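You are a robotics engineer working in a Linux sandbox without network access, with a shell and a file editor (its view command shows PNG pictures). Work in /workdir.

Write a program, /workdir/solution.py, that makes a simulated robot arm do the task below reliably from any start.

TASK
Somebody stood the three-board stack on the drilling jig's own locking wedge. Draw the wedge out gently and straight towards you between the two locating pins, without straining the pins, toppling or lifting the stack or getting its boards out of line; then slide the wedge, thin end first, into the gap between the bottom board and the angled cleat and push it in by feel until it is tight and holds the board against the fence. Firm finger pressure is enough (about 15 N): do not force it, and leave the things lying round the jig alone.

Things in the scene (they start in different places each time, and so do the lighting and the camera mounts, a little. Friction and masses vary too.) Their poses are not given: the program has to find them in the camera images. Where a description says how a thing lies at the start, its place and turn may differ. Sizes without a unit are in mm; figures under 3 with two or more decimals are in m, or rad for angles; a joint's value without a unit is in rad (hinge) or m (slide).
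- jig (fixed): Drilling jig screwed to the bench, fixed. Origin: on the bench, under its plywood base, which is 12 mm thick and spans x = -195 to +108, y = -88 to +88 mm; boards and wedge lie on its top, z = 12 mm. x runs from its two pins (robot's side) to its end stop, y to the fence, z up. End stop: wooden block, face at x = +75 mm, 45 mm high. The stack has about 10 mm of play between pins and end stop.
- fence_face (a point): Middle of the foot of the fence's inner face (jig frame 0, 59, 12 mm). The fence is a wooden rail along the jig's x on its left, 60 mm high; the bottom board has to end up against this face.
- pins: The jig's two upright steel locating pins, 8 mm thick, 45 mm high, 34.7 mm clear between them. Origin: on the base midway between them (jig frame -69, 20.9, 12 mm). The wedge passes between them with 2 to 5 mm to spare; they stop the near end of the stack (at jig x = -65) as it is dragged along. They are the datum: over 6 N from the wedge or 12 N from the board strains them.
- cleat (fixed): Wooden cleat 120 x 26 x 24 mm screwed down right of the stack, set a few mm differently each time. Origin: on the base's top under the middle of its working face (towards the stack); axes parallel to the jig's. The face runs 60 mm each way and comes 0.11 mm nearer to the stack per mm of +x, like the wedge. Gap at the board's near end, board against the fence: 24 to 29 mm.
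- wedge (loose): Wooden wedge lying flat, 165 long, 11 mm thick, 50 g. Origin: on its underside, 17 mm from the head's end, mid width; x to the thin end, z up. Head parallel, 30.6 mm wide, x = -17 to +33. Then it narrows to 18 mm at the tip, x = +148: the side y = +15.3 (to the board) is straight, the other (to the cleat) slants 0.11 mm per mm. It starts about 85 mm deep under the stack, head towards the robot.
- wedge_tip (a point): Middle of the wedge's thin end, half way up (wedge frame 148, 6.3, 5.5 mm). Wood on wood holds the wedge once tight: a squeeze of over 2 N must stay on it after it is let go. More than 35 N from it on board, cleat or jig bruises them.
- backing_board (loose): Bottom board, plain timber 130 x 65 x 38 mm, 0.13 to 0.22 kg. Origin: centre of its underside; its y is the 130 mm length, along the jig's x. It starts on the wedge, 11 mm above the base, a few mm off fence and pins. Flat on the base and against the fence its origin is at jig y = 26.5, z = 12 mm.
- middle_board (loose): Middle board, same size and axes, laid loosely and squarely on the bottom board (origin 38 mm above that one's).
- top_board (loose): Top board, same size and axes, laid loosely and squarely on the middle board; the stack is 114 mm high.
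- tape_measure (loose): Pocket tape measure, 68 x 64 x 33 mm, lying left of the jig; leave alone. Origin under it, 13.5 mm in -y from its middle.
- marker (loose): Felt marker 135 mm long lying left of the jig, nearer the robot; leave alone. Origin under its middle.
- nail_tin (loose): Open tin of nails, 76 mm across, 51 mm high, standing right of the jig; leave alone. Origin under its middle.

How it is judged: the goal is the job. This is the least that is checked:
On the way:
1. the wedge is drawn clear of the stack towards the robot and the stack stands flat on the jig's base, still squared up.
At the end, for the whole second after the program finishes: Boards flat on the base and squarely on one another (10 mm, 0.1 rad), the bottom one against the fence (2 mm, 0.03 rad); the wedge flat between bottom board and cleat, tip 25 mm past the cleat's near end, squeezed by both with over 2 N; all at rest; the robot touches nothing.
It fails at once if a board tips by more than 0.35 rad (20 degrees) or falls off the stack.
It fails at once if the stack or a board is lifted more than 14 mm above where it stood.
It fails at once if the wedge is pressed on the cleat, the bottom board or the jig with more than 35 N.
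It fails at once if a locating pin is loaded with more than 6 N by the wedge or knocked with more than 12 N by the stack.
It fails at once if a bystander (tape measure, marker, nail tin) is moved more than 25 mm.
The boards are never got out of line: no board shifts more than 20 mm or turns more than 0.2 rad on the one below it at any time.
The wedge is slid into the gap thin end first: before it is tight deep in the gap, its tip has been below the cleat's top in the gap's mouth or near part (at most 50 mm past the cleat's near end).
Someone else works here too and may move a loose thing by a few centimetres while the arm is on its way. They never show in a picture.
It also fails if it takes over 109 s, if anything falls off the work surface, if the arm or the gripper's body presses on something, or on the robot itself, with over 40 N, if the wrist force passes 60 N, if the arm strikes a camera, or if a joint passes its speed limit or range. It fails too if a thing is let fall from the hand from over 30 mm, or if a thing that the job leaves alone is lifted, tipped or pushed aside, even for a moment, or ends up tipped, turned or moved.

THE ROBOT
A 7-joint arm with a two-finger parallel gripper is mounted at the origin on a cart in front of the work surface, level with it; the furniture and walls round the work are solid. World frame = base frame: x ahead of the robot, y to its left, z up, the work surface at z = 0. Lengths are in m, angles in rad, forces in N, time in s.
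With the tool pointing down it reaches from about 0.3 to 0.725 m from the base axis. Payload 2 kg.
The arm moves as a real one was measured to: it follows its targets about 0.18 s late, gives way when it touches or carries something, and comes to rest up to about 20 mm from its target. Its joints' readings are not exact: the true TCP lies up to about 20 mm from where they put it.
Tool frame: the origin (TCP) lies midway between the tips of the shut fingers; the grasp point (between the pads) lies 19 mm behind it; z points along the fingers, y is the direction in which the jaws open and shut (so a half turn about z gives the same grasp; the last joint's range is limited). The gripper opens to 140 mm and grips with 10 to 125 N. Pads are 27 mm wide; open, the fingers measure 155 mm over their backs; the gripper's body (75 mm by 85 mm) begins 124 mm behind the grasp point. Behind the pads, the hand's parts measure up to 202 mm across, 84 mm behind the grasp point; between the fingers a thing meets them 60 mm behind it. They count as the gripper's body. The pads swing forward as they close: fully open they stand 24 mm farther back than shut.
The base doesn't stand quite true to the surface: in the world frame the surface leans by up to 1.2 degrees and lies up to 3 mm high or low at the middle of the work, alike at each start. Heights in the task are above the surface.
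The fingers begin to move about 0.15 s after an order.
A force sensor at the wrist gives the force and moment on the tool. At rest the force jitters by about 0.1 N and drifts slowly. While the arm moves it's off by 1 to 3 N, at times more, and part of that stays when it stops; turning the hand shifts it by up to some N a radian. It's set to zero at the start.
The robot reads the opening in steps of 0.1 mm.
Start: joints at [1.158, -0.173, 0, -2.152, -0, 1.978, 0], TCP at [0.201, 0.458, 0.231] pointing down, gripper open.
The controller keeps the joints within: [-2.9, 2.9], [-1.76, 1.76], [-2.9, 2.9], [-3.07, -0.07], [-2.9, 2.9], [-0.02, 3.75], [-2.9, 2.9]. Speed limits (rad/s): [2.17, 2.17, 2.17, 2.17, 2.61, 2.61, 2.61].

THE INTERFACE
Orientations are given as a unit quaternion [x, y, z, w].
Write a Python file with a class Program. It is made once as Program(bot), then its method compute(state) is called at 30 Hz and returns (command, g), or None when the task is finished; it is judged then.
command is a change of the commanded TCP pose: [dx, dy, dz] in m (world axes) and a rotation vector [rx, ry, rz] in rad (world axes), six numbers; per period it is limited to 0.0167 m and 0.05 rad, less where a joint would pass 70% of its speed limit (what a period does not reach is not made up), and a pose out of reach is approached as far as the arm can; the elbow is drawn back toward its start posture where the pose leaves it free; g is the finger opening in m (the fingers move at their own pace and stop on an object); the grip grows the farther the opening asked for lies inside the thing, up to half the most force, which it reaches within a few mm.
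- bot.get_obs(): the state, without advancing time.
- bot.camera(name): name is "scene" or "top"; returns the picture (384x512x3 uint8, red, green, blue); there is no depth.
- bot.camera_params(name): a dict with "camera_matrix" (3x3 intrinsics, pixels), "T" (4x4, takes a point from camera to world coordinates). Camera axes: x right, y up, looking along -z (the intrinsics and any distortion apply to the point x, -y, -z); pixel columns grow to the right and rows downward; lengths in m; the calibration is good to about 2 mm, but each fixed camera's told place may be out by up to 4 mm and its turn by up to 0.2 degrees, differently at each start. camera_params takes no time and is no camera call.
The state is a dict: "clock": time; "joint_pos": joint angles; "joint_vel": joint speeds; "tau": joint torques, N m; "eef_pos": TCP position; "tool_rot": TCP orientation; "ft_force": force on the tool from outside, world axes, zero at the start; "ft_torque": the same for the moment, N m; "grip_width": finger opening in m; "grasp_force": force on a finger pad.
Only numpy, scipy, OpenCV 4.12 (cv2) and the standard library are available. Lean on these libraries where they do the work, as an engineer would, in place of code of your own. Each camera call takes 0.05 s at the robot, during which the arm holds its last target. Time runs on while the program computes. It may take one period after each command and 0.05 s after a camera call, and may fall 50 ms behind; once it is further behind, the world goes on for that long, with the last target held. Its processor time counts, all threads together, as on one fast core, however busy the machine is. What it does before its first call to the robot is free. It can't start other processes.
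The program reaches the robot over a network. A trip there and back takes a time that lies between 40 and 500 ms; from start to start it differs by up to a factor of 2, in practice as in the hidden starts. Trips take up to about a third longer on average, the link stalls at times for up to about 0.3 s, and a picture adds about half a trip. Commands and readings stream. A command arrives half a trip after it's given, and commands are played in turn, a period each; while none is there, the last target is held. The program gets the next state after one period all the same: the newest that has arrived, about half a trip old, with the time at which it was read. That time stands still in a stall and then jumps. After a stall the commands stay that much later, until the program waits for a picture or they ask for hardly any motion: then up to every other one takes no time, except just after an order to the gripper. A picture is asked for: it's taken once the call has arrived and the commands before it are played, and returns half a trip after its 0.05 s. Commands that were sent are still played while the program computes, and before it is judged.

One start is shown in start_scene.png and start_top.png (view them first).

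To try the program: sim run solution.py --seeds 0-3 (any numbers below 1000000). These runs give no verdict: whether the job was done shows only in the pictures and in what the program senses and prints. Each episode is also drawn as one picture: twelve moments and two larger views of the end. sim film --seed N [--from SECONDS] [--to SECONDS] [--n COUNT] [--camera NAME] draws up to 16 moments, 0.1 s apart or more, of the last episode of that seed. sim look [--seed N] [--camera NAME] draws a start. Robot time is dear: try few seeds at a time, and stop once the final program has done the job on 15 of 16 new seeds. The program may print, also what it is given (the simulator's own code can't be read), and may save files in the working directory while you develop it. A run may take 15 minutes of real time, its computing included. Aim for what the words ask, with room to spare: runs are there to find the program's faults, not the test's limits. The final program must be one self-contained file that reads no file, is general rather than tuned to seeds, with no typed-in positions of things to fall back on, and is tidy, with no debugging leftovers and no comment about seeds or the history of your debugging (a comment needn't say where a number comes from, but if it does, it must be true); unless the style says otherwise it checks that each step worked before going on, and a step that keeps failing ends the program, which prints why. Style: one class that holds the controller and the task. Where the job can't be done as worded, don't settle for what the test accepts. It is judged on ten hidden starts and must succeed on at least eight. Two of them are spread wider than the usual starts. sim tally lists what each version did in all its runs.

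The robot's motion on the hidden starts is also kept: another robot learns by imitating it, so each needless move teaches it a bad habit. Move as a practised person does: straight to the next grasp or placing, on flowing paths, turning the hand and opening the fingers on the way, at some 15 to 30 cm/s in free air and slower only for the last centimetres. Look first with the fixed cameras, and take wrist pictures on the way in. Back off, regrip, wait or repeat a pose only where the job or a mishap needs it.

View /workdir/start_scene.png

View /workdir/start_top.png

```bash
cd /workdir; ls -la; sim --help; sim run --help; sim look --help; sim film --help; nproc; python -c "import sys; print(sys.version)"; pip list 2>/dev/null
```

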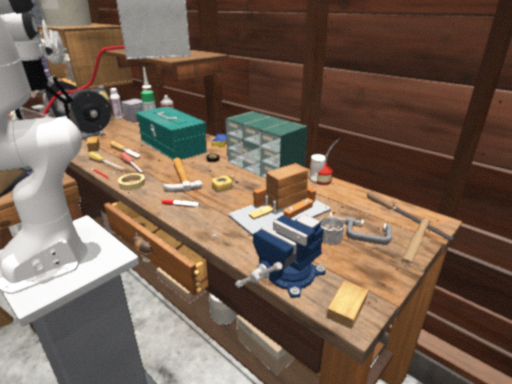

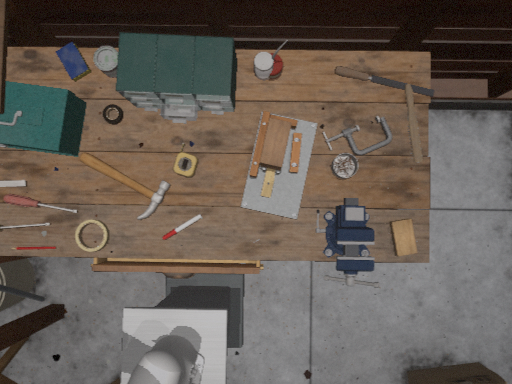

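```text
total 644
drwxr-xr-x  3 agent agent   4096 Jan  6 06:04 .
drwxr-xr-x 23 root  root    4096 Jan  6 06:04 ..
drwxr-xr-x  2 agent agent   4096 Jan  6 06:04 pics
-rw-r--r--  1 agent agent 331437 Jan  1  1970 start_scene.png
-rw-r--r--  1 agent agent 311756 Jan  1  1970 start_top.png
usage: sim [-h] {run,look,film,tally} ...

positional arguments:
  {run,look,film,tally}

options:
  -h, --help            show this help message and exit
usage: sim run [-h] [--seeds SEEDS] [--film] program

positional arguments:
  program

options:
  -h, --help     show this help message and exit
  --seeds SEEDS
  --film
usage: sim look [-h] [--seed SEED] [--camera CAMERA]

options:
  -h, --help       show this help message and exit
  --seed SEED
  --camera CAMERA
usage: sim film [-h] [--seed SEED] [--from START] [--to STOP] [--n N]
                [--camera CAMERA]

options:
  -h, --help       show this help message and exit
  --seed SEED
  --from START
  --to STOP
  --n N
  --camera CAMERA
4
3.13.15 (main, Aug  5 2026, 12:25:43) [GCC 15.3.0]
```

```bash
cd /workdir; ls pics; python -c "
import cv2
a=cv2.imread('start_scene.png');b=cv2.imread('start_top.png');print(a.shape)
a=cv2.resize(a[150:260,220:350],None,fx=7,fy=7,interpolation=cv2.INTER_CUBIC)
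b=cv2.resize(b[110:220,220:350],None,fx=7,fy=7,interpolation=cv2.INTER_CUBIC)
cv2.imwrite('z.png',cv2.hconcat([a,b]))
"
sim look --seed 1; sim look --seed 1 --camera top; sim tally; ls pics; python -c "import scipy,numpy;print(scipy.__version__,numpy.__version__); import matplotlib"
```

View /workdir/z.png

```text
(384, 512, 3)
picture: /workdir/pics/look_1.png
picture: /workdir/pics/look_2.png
no runs yet
look_1.png
look_2.png
1.16.1 2.3.5
Traceback (most recent call last):
  File "<string>", line 1, in <module>
    import scipy,numpy;print(scipy.__version__,numpy.__version__); import matplotlib
                                                                   ^^^^^^^^^^^^^^^^^
ModuleNotFoundError: No module named 'matplotlib'
```

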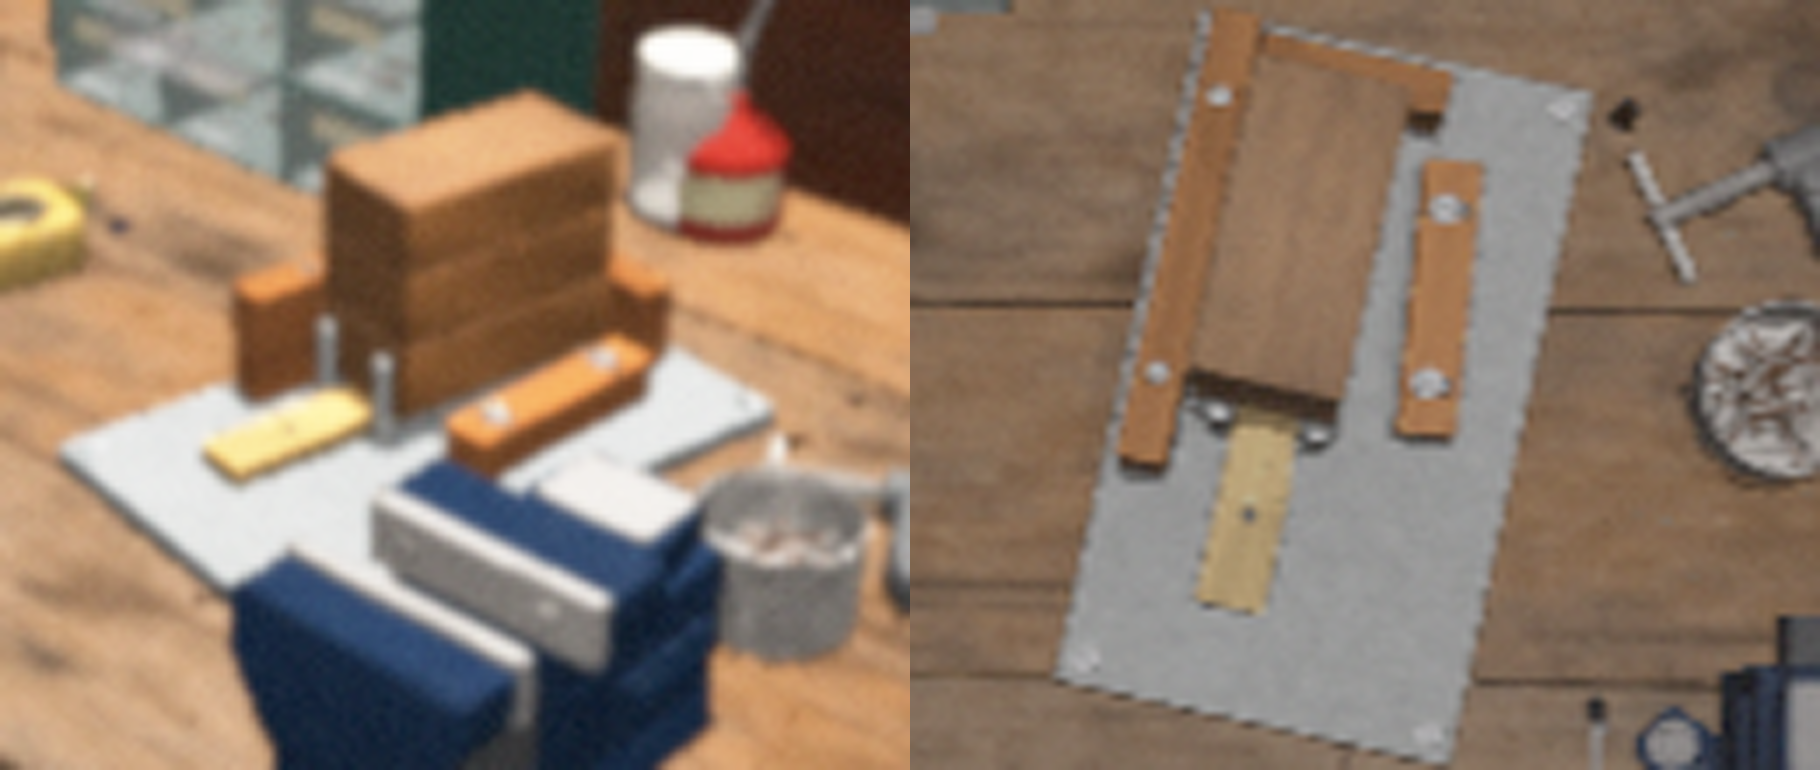

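```bash
cd /workdir; mkdir -p data; cat > probe.py <<'E'
import numpy as np, pickle, time, os
class Program:
    def __init__(s,bot):
        s.bot=bot; s.n=0
        d={}
        d['obs']=bot.get_obs()
        for c in ('top','scene'):
            d[c]=bot.camera(c); d[c+'_p']=bot.camera_params(c)
            print(c,d[c+'_p'], bot.get_obs()['clock'])
        d['top2']=bot.camera('top')
        print(d['obs'])
        k=len([f for f in os.listdir('/workdir/data') if f.startswith('p')])
        pickle.dump(d,open('/workdir/data/p%d_%d.pkl'%(k,os.getpid()),'wb'))
    def compute(s,st):
        s.n+=1
        print(st['clock'],end=' ')
        if s.n>3: return None
        return np.zeros(6),0.14
E
sim run probe.py --seeds 0-7; ls data pics
```

View /workdir/pics/look_1.png

```text
seed 0: ran (2.67 s)
  peaks (forces smoothed over 0.04 s; joint_speed as a share of its limit): {'wrist_N': 0.03, 'joint_speed': 0.0}
  printed:
    top {'camera_matrix': array([[462.86673764,   0.        , 259.03897679],
           [  0.        , 462.86673764, 187.36666576],
           [  0.        ,   0.        ,   1.        ]]), 'T': array([[ 0.00411976,  0.99834012, -0.05744596,  0.45966723],
           [-0.99994533,  0.00356064, -0.00983194, -0.25379454],
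           [-0.00961108,  0.05748332,  0.9983002 ,  1.41790233],
           [ 0.        ,  0.        ,  0.        ,  1.        ]])} 0.2583
    scene {'camera_matrix': array([[348.0743817 ,   0.        , 257.20252463],
           [  0.        , 348.0743817 , 189.96847616],
           [  0.        ,   0.        ,   1.        ]]), 'T': array([[ 0.66873278,  0.36772833, -0.64619838, -0.2038252 ],
           [-0.74269615,  0.28991356, -0.60361624, -0.93963439],
           [-0.03462512,  0.88358701,  0.46698511,  0.59871163],
           [ 0.        ,  0.        ,  0.        ,  1.        ]])} 0.65
    {'clock': 0.0, 'joint_pos': array([ 1.15799759e+00, -1.68600221e-01,  4.19452547e-06, -2.15119608e+00,
           -2.75056173e-07,  1.97850374e+00,  3.74587417e-06]), 'joint_vel': array([-0.00350254, -0.00103297, -0.00298287,  0.00011085,  0.00149198,
            0.0051903 ,  0.00073018]), 'tau': array([ -0.0548045 , -26.65100548,  -0.26462859,  24.1250788 ,
             0.64730243,   2.58853764,  -0.02849966]), 'eef_pos': array([0.2005004 , 0.45780723, 0.22904355]), 'tool_rot': array([ 0.83700903,  0.54718525, -0.0017123 ,  0.00111998]), 'ft_force': array([0., 0., 0.]), 'ft_torque': array([-0.00139303, -0.00090106, -0.00209534]), 'grasp_force': 0.0, 'grip_width': 0.139932}
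    1.0083 1.0417 1.075 1.1583 
seed 1: ran (2.18 s)
  peaks (forces smoothed over 0.04 s; joint_speed as a share of its limit): {'wrist_N': 0.03, 'joint_speed': 0.0}
  printed:
    top {'camera_matrix': array([[462.86673764,   0.        , 259.03897679],
           [  0.        , 462.86673764, 187.36666576],
           [  0.        ,   0.        ,   1.        ]]), 'T': array([[-0.01938974,  0.99926403, -0.03309729,  0.46192315],
           [-0.99980322, -0.01951769, -0.0035473 , -0.2652069 ],
           [-0.00419067,  0.033022  ,  0.99944584,  1.41488293],
           [ 0.        ,  0.        ,  0.        ,  1.        ]])} 0.175
    scene {'camera_matrix': array([[348.0743817 ,   0.        , 257.20252463],
           [  0.        , 348.0743817 , 189.96847616],
           [  0.        ,   0.        ,   1.        ]]), 'T': array([[ 0.67323706,  0.34992   , -0.65138917, -0.18852908],
           [-0.73935966,  0.30670492, -0.59939919, -0.92188652],
           [-0.0099575 ,  0.88514863,  0.46520185,  0.6035275 ],
           [ 0.        ,  0.        ,  0.        ,  1.        ]])} 0.4
    {'clock': 0.0, 'joint_pos': array([ 1.15800013e+00, -1.68597891e-01,  6.48178251e-07, -2.15119861e+00,
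            4.43291391e-07,  1.97851047e+00, -1.28042031e-06]), 'joint_vel': array([-0.0029926 ,  0.00026209,  0.00367029,  0.00312764,  0.00192972,
            0.00254331,  0.00172925]), 'tau': array([ -0.05410672, -26.64581333,  -0.26213254,  24.13125947,
             0.65192753,   2.59053179,  -0.02858095]), 'eef_pos': array([0.200501  , 0.45780809, 0.22904177]), 'tool_rot': array([ 0.83700799,  0.54718684, -0.00171187,  0.00111894]), 'ft_force': array([0., 0., 0.]), 'ft_torque': array([ 0.0020677 , -0.00473081,  0.00139966]), 'grasp_force': 0.0, 'grip_width': 0.139932}
    0.6667 0.7 0.7083 0.7417 
seed 2: ran (2.24 s)
  peaks (forces smoothed over 0.04 s; joint_speed as a share of its limit): {'wrist_N': 0.03, 'joint_speed': 0.0}
  printed:
    top {'camera_matrix': array([[462.86673764,   0.        , 259.03897679],
           [  0.        , 462.86673764, 187.36666576],
           [  0.        ,   0.        ,   1.        ]]), 'T': array([[-0.02909679,  0.99810541, -0.05421229,  0.44638661],
           [-0.99946123, -0.02987459, -0.01359241, -0.27207342],
           [-0.01518623,  0.05378759,  0.99843692,  1.4414098 ],
           [ 0.        ,  0.        ,  0.        ,  1.        ]])} 0.2417
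    scene {'camera_matrix': array([[348.0743817 ,   0.        , 257.20252463],
           [  0.        , 348.0743817 , 189.96847616],
           [  0.        ,   0.        ,   1.        ]]), 'T': array([[ 0.67625701,  0.35008844, -0.64816244, -0.20787118],
           [-0.73666023,  0.31796645, -0.59684926, -0.94166437],
           [-0.00285612,  0.88109899,  0.47292327,  0.60925623],
           [ 0.        ,  0.        ,  0.        ,  1.        ]])} 0.4667
    {'clock': 0.0, 'joint_pos': array([ 1.15800355e+00, -1.68597804e-01,  2.28369041e-06, -2.15119632e+00,
           -2.32335963e-06,  1.97851251e+00,  4.14292928e-07]), 'joint_vel': array([ 0.0021585 ,  0.00165345,  0.001995  , -0.00243143,  0.00149923,
            0.00076398,  0.00065129]), 'tau': array([ -0.05489816, -26.65057913,  -0.26989261,  24.12502217,
             0.64872488,   2.58889002,  -0.03411579]), 'eef_pos': array([0.20050013, 0.45781032, 0.22904299]), 'tool_rot': array([ 0.83700678,  0.5471887 , -0.00170932,  0.00111896]), 'ft_force': array([0., 0., 0.]), 'ft_torque': array([ 0.00052074,  0.00271675, -0.00147965]), 'grasp_force': 0.0, 'grip_width': 0.139932}
    0.7167 0.7583 0.7917 0.8167 
seed 3: ran (2.27 s)
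  peaks (forces smoothed over 0.04 s; joint_speed as a share of its limit): {'wrist_N': 0.03, 'joint_speed': 0.0}
  printed:
    top {'camera_matrix': array([[462.86673764,   0.        , 259.03897679],
           [  0.        , 462.86673764, 187.36666576],
           [  0.        ,   0.        ,   1.        ]]), 'T': array([[-0.01257794,  0.99908378, -0.04090705,  0.46187929],
           [-0.99980442, -0.01319036, -0.01473575, -0.27257187],
           [-0.01526183,  0.04071371,  0.99905429,  1.43677488],
           [ 0.        ,  0.        ,  0.        ,  1.        ]])} 0.1917
    scene {'camera_matrix': array([[348.0743817 ,   0.        , 257.20252463],
           [  0.        , 348.0743817 , 189.96847616],
           [  0.        ,   0.        ,   1.        ]]), 'T': array([[ 0.6966308 ,  0.32340314, -0.64040294, -0.19897767],
           [-0.71723241,  0.3348789 , -0.61109229, -0.93048698],
           [ 0.01682826,  0.88502346,  0.46524217,  0.61351967],
           [ 0.        ,  0.        ,  0.        ,  1.        ]])} 0.425
    {'clock': 0.0, 'joint_pos': array([ 1.15800109e+00, -1.68598261e-01, -2.56176779e-07, -2.15119660e+00,
            3.86581056e-06,  1.97850913e+00,  1.21615232e-06]), 'joint_vel': array([ 0.00033822,  0.00234169, -0.000783  , -0.0016195 , -0.00019025,
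           -0.00222548,  0.00019654]), 'tau': array([ -0.04962678, -26.64836191,  -0.26718185,  24.12028042,
             0.64858989,   2.59190367,  -0.02749733]), 'eef_pos': array([0.20050023, 0.4578089 , 0.22904279]), 'tool_rot': array([ 0.83700903,  0.54718525, -0.00171234,  0.00111728]), 'ft_force': array([0., 0., 0.]), 'ft_torque': array([-0.00137615, -0.00191309, -0.00292545]), 'grasp_force': 0.0, 'grip_width': 0.139932}
    0.725 0.7583 0.7917 0.825 
seed 4: ran (2.3 s)
  peaks (forces smoothed over 0.04 s; joint_speed as a share of its limit): {'wrist_N': 0.03, 'joint_speed': 0.0}
  printed:
    top {'camera_matrix': array([[462.86673764,   0.        , 259.03897679],
           [  0.        , 462.86673764, 187.36666576],
           [  0.        ,   0.        ,   1.        ]]), 'T': array([[-0.03163494,  0.99772847, -0.0594738 ,  0.46370834],
           [-0.99948926, -0.03184782, -0.00263465, -0.26668135],
           [-0.00452278,  0.05936008,  0.99822639,  1.41234179],
           [ 0.        ,  0.        ,  0.        ,  1.        ]])} 0.2
    scene {'camera_matrix': array([[348.0743817 ,   0.        , 257.20252463],
           [  0.        , 348.0743817 , 189.96847616],
           [  0.        ,   0.        ,   1.        ]]), 'T': array([[ 0.67115198,  0.36478575, -0.64535756, -0.1922962 ],
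           [-0.74131545,  0.32728113, -0.5859509 , -0.91918145],
           [-0.00253319,  0.87167564,  0.49007669,  0.62341681],
           [ 0.        ,  0.        ,  0.        ,  1.        ]])} 0.4917
    {'clock': 0.0, 'joint_pos': array([ 1.15800073e+00, -1.68597784e-01,  1.56560927e-06, -2.15119457e+00,
            9.73746275e-07,  1.97850896e+00, -4.30215796e-06]), 'joint_vel': array([-0.00102358, -0.00113731, -0.00169577,  0.00093329,  0.0011472 ,
           -0.00080222,  0.00018749]), 'tau': array([ -0.05303487, -26.65478116,  -0.26907923,  24.12597434,
             0.64622792,   2.59572538,  -0.03537358]), 'eef_pos': array([0.20050067, 0.45780954, 0.22904349]), 'tool_rot': array([ 0.83700681,  0.54718865, -0.00171095,  0.00111814]), 'ft_force': array([0., 0., 0.]), 'ft_torque': array([ 0.00543378, -0.00390277,  0.00583526]), 'grasp_force': 0.0, 'grip_width': 0.139932}
    0.725 0.7667 0.8 0.8167 
seed 5: ran (2.57 s)
  peaks (forces smoothed over 0.04 s; joint_speed as a share of its limit): {'wrist_N': 0.03, 'joint_speed': 0.0}
  printed:
    top {'camera_matrix': array([[462.86673764,   0.        , 259.03897679],
           [  0.        , 462.86673764, 187.36666576],
           [  0.        ,   0.        ,   1.        ]]), 'T': array([[-0.01852707,  0.99770661, -0.06510198,  0.43743812],
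           [-0.99979011, -0.01905656, -0.00752167, -0.26646446],
           [-0.00874503,  0.06494896,  0.99785027,  1.44171218],
           [ 0.        ,  0.        ,  0.        ,  1.        ]])} 0.4333
    scene {'camera_matrix': array([[348.0743817 ,   0.        , 257.20252463],
           [  0.        , 348.0743817 , 189.96847616],
           [  0.        ,   0.        ,   1.        ]]), 'T': array([[ 0.66110633,  0.34668249, -0.66539437, -0.19788152],
           [-0.75004341,  0.28253424, -0.59800442, -0.91326417],
           [-0.01932096,  0.89441917,  0.44681209,  0.60111922],
           [ 0.        ,  0.        ,  0.        ,  1.        ]])} 0.7167
    {'clock': 0.0, 'joint_pos': array([ 1.15800128e+00, -1.68600480e-01,  9.04391528e-07, -2.15120048e+00,
            1.45681703e-06,  1.97850576e+00, -5.07235591e-06]), 'joint_vel': array([-1.72575495e-03, -2.67990798e-03,  9.65608224e-04,  5.64933822e-05,
            1.34686790e-03, -4.50185879e-03, -1.83434398e-03]), 'tau': array([-5.08692397e-02, -2.66560422e+01, -2.64320541e-01,  2.41178905e+01,
            6.45290985e-01,  2.58760056e+00, -2.63808215e-02]), 'eef_pos': array([0.20049922, 0.45780648, 0.22904177]), 'tool_rot': array([ 0.83700668,  0.54718884, -0.00171378,  0.00111966]), 'ft_force': array([0., 0., 0.]), 'ft_torque': array([-0.00045922,  0.00122918,  0.00197039]), 'grasp_force': 0.0, 'grip_width': 0.139932}
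    1.0083 1.0333 1.0667 1.1 
seed 6: ran (2.6 s)
  peaks (forces smoothed over 0.04 s; joint_speed as a share of its limit): {'wrist_N': 0.03, 'joint_speed': 0.0}
  printed:
    top {'camera_matrix': array([[462.86673764,   0.        , 259.03897679],
           [  0.        , 462.86673764, 187.36666576],
           [  0.        ,   0.        ,   1.        ]]), 'T': array([[ 0.0231341 ,  0.99838193, -0.05194542,  0.44610386],
           [-0.99961294,  0.02229696, -0.016638  , -0.28568028],
           [-0.01545285,  0.05231022,  0.99851132,  1.44098191],
           [ 0.        ,  0.        ,  0.        ,  1.        ]])} 0.175
    scene {'camera_matrix': array([[348.0743817 ,   0.        , 257.20252463],
           [  0.        , 348.0743817 , 189.96847616],
           [  0.        ,   0.        ,   1.        ]]), 'T': array([[ 0.66614935,  0.36740205, -0.64904605, -0.18662322],
           [-0.74540673,  0.29906517, -0.59575904, -0.9137357 ],
           [-0.02477603,  0.88066779,  0.47308603,  0.62467328],
           [ 0.        ,  0.        ,  0.        ,  1.        ]])} 0.525
    {'clock': 0.0, 'joint_pos': array([ 1.15799736e+00, -1.68600898e-01,  8.12542247e-07, -2.15119770e+00,
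           -3.16845499e-06,  1.97851207e+00, -6.72555337e-07]), 'joint_vel': array([ 0.00021456, -0.0014103 , -0.00120764,  0.00119123,  0.00051951,
           -0.00101528,  0.00051774]), 'tau': array([ -0.04863168, -26.64608239,  -0.26440701,  24.12601022,
             0.64299671,   2.59155145,  -0.03220601]), 'eef_pos': array([0.20050366, 0.45780831, 0.22904384]), 'tool_rot': array([ 0.83700848,  0.5471861 , -0.00170865,  0.00111883]), 'ft_force': array([0., 0., 0.]), 'ft_torque': array([0.00239056, 0.00086995, 0.00110876]), 'grasp_force': 0.0, 'grip_width': 0.139932}
    0.8167 0.8583 0.8917 0.9167 
seed 7: ran (2.37 s)
  peaks (forces smoothed over 0.04 s; joint_speed as a share of its limit): {'wrist_N': 0.03, 'joint_speed': 0.0}
  printed:
    top {'camera_matrix': array([[462.86673764,   0.        , 259.03897679],
           [  0.        , 462.86673764, 187.36666576],
           [  0.        ,   0.        ,   1.        ]]), 'T': array([[-0.01672445,  0.99915609, -0.03751521,  0.4637537 ],
           [-0.99974706, -0.01614651,  0.01565579, -0.25518232],
           [ 0.01503684,  0.03776756,  0.99917341,  1.41120237],
           [ 0.        ,  0.        ,  0.        ,  1.        ]])} 0.2417
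    scene {'camera_matrix': array([[348.0743817 ,   0.        , 257.20252463],
           [  0.        , 348.0743817 , 189.96847616],
           [  0.        ,   0.        ,   1.        ]]), 'T': array([[ 0.65313703,  0.34664073, -0.67324009, -0.21721669],
           [-0.756976  ,  0.27541868, -0.59256383, -0.93459736],
           [-0.01998386,  0.89665197,  0.44228485,  0.59695206],
           [ 0.        ,  0.        ,  0.        ,  1.        ]])} 0.5167
    {'clock': 0.0, 'joint_pos': array([ 1.15799829e+00, -1.68597697e-01,  2.70720132e-07, -2.15120146e+00,
            9.94245710e-07,  1.97850659e+00, -8.06221794e-07]), 'joint_vel': array([ 0.00014253,  0.00071736,  0.00276691, -0.00188769,  0.00109479,
            0.00126059, -0.00111838]), 'tau': array([ -0.04415072, -26.6541794 ,  -0.27304235,  24.13081501,
             0.64584616,   2.58295555,  -0.02811805]), 'eef_pos': array([0.20050082, 0.45780532, 0.22903999]), 'tool_rot': array([ 0.83700878,  0.54718562, -0.00171493,  0.0011206 ]), 'ft_force': array([0., 0., 0.]), 'ft_torque': array([-0.00291809,  0.0019542 ,  0.00529406]), 'grasp_force': 0.0, 'grip_width': 0.139932}
    0.8 0.825 0.8583 0.8833 
seed 0 drawn, picture: /workdir/pics/film_8_0.png
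seed 1 drawn, picture: /workdir/pics/film_8_1.png
seed 2 drawn, picture: /workdir/pics/film_8_2.png
seed 3 drawn, picture: /workdir/pics/film_8_3.png
seed 4 drawn, picture: /workdir/pics/film_8_4.png
seed 5 drawn, picture: /workdir/pics/film_8_5.png
seed 6 drawn, picture: /workdir/pics/film_8_6.png
seed 7 drawn, picture: /workdir/pics/film_8_7.png
8 run
data:
p0_944.pkl
p1_951.pkl
p2_950.pkl
p3_945.pkl
p4_978.pkl
p5_981.pkl
p6_984.pkl
p7_987.pkl

pics:
film_8_0.png
film_8_1.png
film_8_2.png
film_8_3.png
film_8_4.png
film_8_5.png
film_8_6.png
film_8_7.png
look_1.png
look_2.png
```

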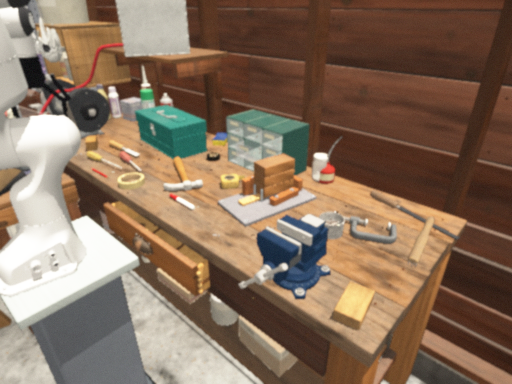

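```bash
cd /workdir; cat > mont.py <<'E'
import pickle,glob,cv2,numpy as np
fs=sorted(glob.glob('data/p*.pkl'))
T=[];S=[]
for f in fs:
    d=pickle.load(open(f,'rb'))
    print(f,d['top_p']['T'][:3,3], np.std(d['top'].astype(float)-d['top2'])/1.414)
    T.append(cv2.resize(d['top'][90:250,200:360,::-1],None,fx=3,fy=3,interpolation=cv2.INTER_CUBIC))
    S.append(cv2.resize(d['scene'][130:290,200:360,::-1],None,fx=3,fy=3,interpolation=cv2.INTER_CUBIC))
cv2.imwrite('z.png',cv2.vconcat([cv2.hconcat(T[:4]),cv2.hconcat(T[4:8])]))
cv2.imwrite('z2.png',cv2.vconcat([cv2.hconcat(S[:4]),cv2.hconcat(S[4:8])]))
E
python mont.py
```

View /workdir/z.png

View /workdir/z2.png

View /workdir/pics/film_8_0.png

```text
data/p0_944.pkl [ 0.46192315 -0.2652069   1.41488293] 2.3396236881464625
data/p1_951.pkl [ 0.46187929 -0.27257187  1.43677488] 2.3218781474959327
data/p2_950.pkl [ 0.44638661 -0.27207342  1.4414098 ] 2.465412047583383
data/p3_945.pkl [ 0.45966723 -0.25379454  1.41790233] 2.2339288117106526
data/p4_978.pkl [ 0.46370834 -0.26668135  1.41234179] 2.5904240024608662
data/p5_981.pkl [ 0.43743812 -0.26646446  1.44171218] 2.6634517023847386
data/p6_984.pkl [ 0.44610386 -0.28568028  1.44098191] 2.6310123901858407
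data/p7_987.pkl [ 0.4637537  -0.25518232  1.41120237] 2.674214471465347
```

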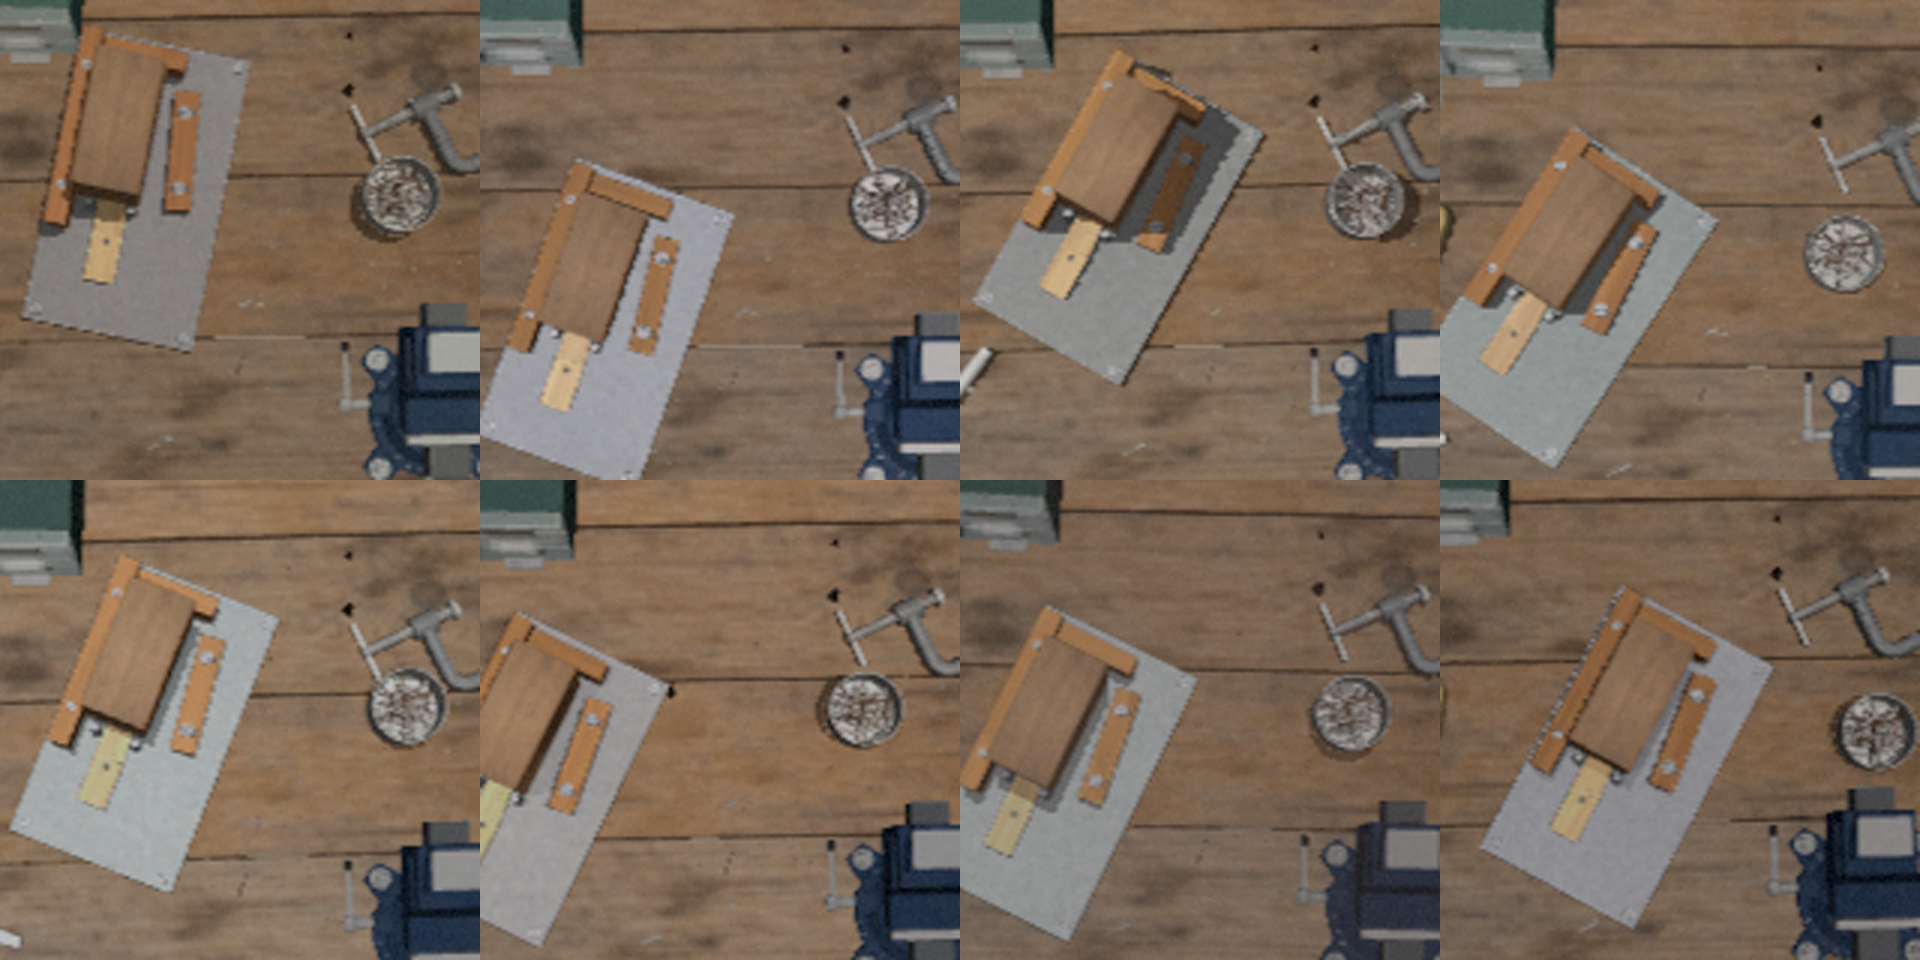

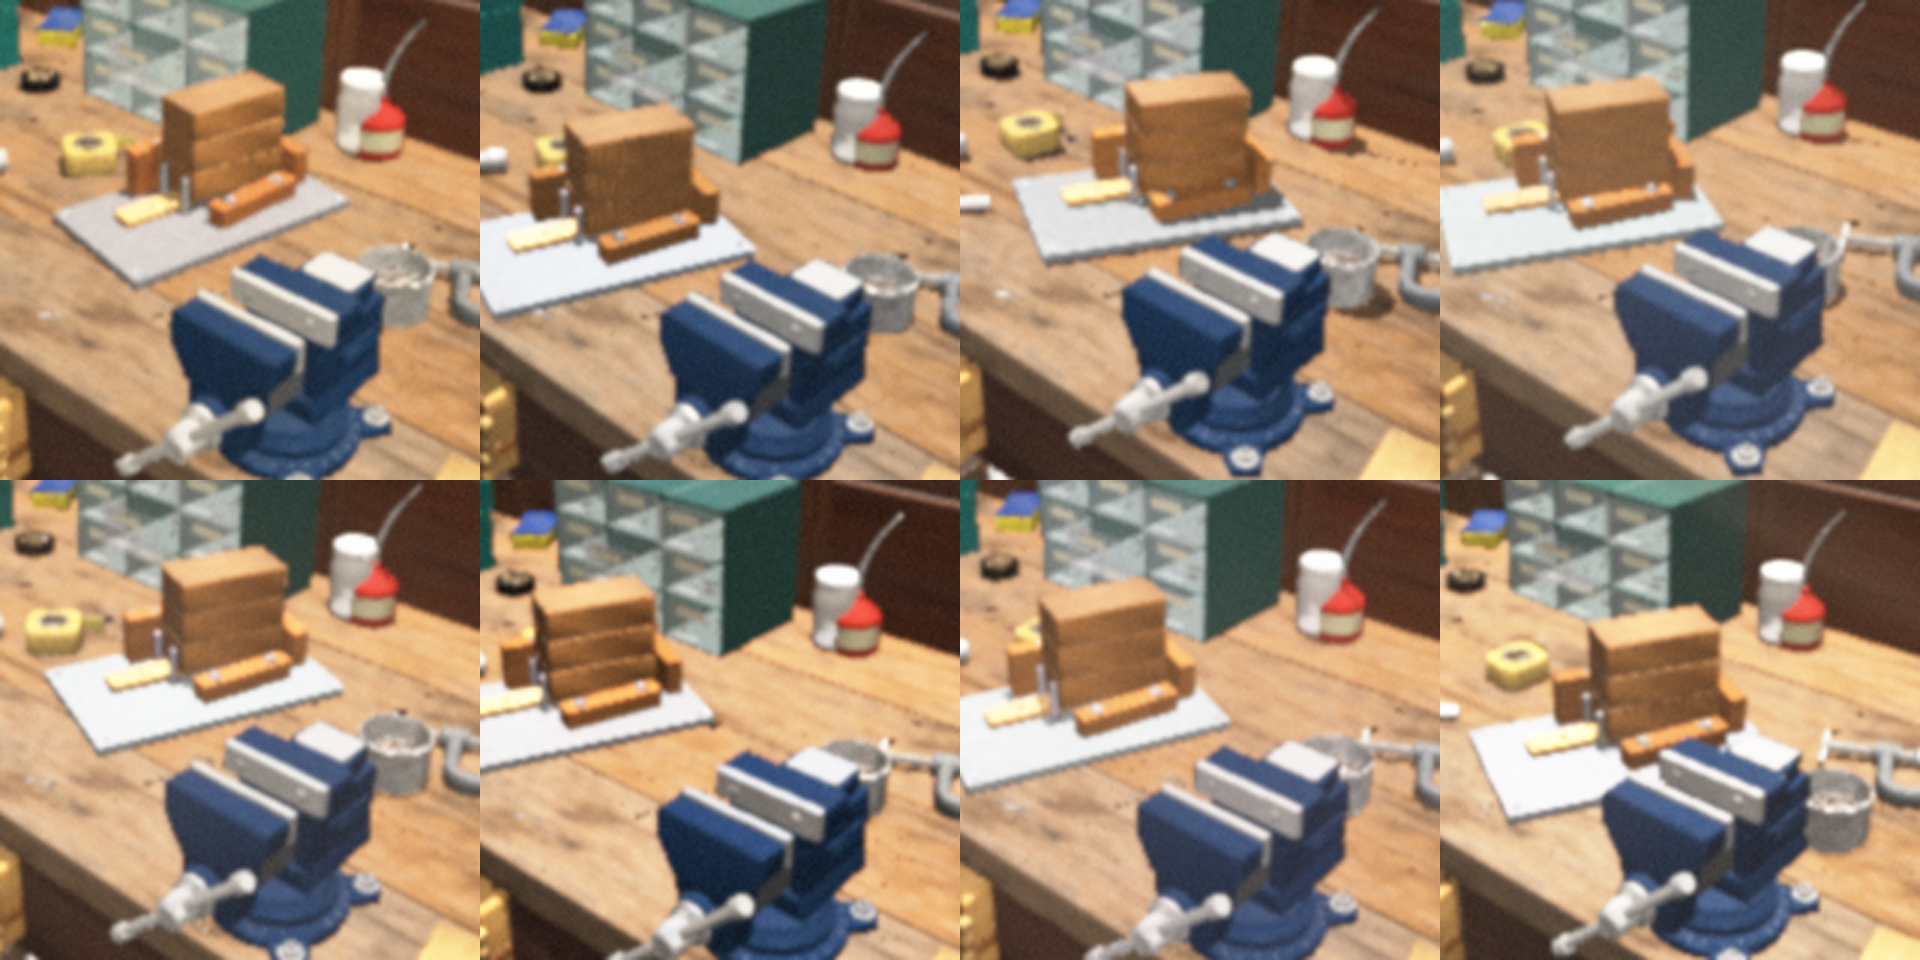

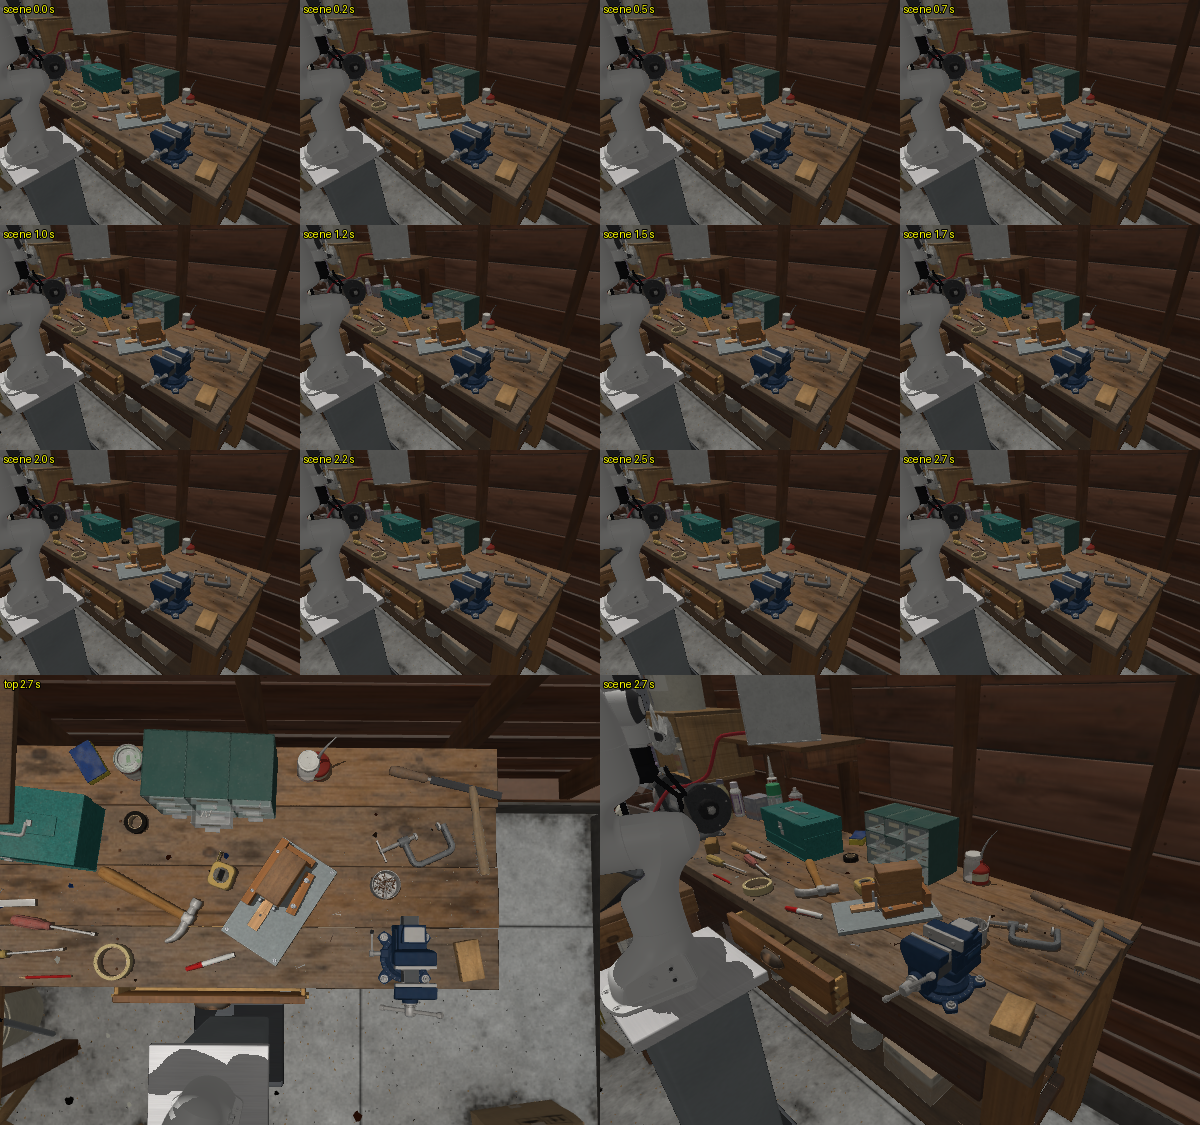

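```bash
cd /workdir; cat > v0.py <<'E'
import numpy as np, cv2, pickle, glob, time
def project(cam,P):
    T=cam['T'];K=cam['camera_matrix']
    q=(P-T[:3,3])@T[:3,:3]
    return np.stack([K[0,2]+K[0,0]*q[...,0]/-q[...,2],K[1,2]+K[1,1]*q[...,1]/q[...,2]],-1)
def rz(a):
    c,s=np.cos(a),np.sin(a);return np.array([[c,-s,0],[s,c,0],[0,0,1.]])
def sample(img,uv,i=cv2.INTER_LINEAR):
    return cv2.remap(img,uv[...,0].astype('f4'),uv[...,1].astype('f4'),i,borderMode=cv2.BORDER_REPLICATE)
def coarse(img,cam):
    st=.004
    xs=np.arange(.1,.95,st);ys=np.arange(-.65,.4,st)
    X,Y=np.meshgrid(xs,ys,indexing='ij')
    f=cv2.GaussianBlur(img.astype('f4'),(0,0),.8)
    warm=np.clip((f[...,0]-f[...,2])/(f.sum(2)+20),0.0,.12)
    m=sample(warm,project(cam,np.stack([X,Y,0*X+.012],-1)))
    g=np.arange(-48,49)*st
    U,V=np.meshgrid(g,g,indexing='ij');best=(-1,)
    for a in np.radians(np.arange(-80,50,3)):
        x=np.cos(a)*U+np.sin(a)*V-.0435;y=-np.sin(a)*U+np.cos(a)*V
        inb=lambda x0,x1,y0,y1:(x>x0)&(x<x1)&(y>y0)&(y<y1)
        wood=inb(-.09,.1,.059,.09)|inb(-.065,.095,-.006,.06)|inb(-.145,-.06,.005,.035)|inb(-.06,.06,-.052,-.026)
        grey=inb(-.195,.108,-.088,.088)&~wood
        rest=inb(-.215,.128,-.108,.108)&~grey
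        t=(rest/rest.sum()-grey/grey.sum()).astype('f4')
        r=cv2.matchTemplate(m,t,cv2.TM_CCORR)
        i,j=np.unravel_index(r.argmax(),r.shape)
        if r[i,j]>best[0]: best=(r[i,j],xs[i+48]+.0435*np.cos(a),ys[j+48]+.0435*np.sin(a),a)
    return best
if __name__=='__main__':
    o=[]
    for f in sorted(glob.glob('data/p*.pkl')):
        d=pickle.load(open(f,'rb'));t=time.time()
        b=coarse(d['top'],d['top_p']);print(np.round(b,3),np.degrees(b[3]),time.time()-t)
        X,Y=np.meshgrid(np.arange(.13,-.22,-.0005),np.arange(.11,-.11,-.0005),indexing='ij')
        P=np.stack([X,Y,0*X+.012],-1)@rz(b[3]).T+[b[1],b[2],0]
        o.append(sample(d['top'],project(d['top_p'],P),cv2.INTER_CUBIC)[...,::-1])
    cv2.imwrite('z.png',cv2.vconcat([cv2.hconcat(o[:4]),cv2.hconcat(o[4:8])]))
E
python v0.py
cat > kin.py <<'E'
import numpy as np
from scipy.spatial.transform import Rotation as Rot
DH=[(0,.333,0),(0,0,-np.pi/2),(0,.316,np.pi/2),(.0825,0,np.pi/2),(-.0825,.384,-np.pi/2),(0,0,np.pi/2),(.088,0,np.pi/2)]
def frames(q):
    T=np.eye(4);o=[]
    for (a,d,al),t in zip(DH,q):
        ca,sa,c,s=np.cos(al),np.sin(al),np.cos(t),np.sin(t)
        T=T@np.array([[c,-s,0,a],[s*ca,c*ca,-sa,-d*sa],[s*sa,c*sa,ca,d*ca],[0,0,0,1]]);o.append(T)
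    return o
if __name__=='__main__':
    q=[1.15799759e+00, -1.68600221e-01,  4.19452547e-06, -2.15119608e+00,-2.75056173e-07,  1.97850374e+00,  3.74587417e-06]
    T=frames(q)[-1];print(T); print(T[:3,:3].T@(np.array([0.2005004 , 0.45780723, 0.22904355])-T[:3,3]),Rot.from_matrix(T[:3,:3]).as_quat())
E
python kin.py
```

View /workdir/z.png

```text
[ 0.082  0.658 -0.233 -0.244] -14.0 0.14086246490478516
[ 0.099  0.533 -0.213 -0.349] -20.0 0.0931851863861084
[ 0.096  0.641 -0.257 -0.559] -32.0 0.08513712882995605
[ 0.096  0.577 -0.209 -0.559] -32.0 0.08419108390808105
[ 0.1    0.64  -0.247 -0.401] -23.0 0.08406448364257812
[ 0.092  0.567 -0.141 -0.454] -26.0 0.08410835266113281
[ 0.096  0.559 -0.197 -0.454] -26.0 0.08138632774353027
[ 0.097  0.57  -0.307 -0.506] -29.000000000000004 0.0851132869720459
[[ 4.01170731e-01  9.16001830e-01 -1.64075786e-03  2.01076082e-01]
 [ 9.15994159e-01 -4.01174086e-01 -3.74876766e-03  4.59122540e-01]
 [-4.09210758e-03  9.71242763e-07 -9.99991627e-01  5.79906608e-01]
 [ 0.00000000e+00  0.00000000e+00  0.00000000e+00  1.00000000e+00]]
[6.53177238e-09 1.24642235e-09 3.50865995e-01] [ 0.83700903  0.54718525 -0.00171231  0.00111998]
```

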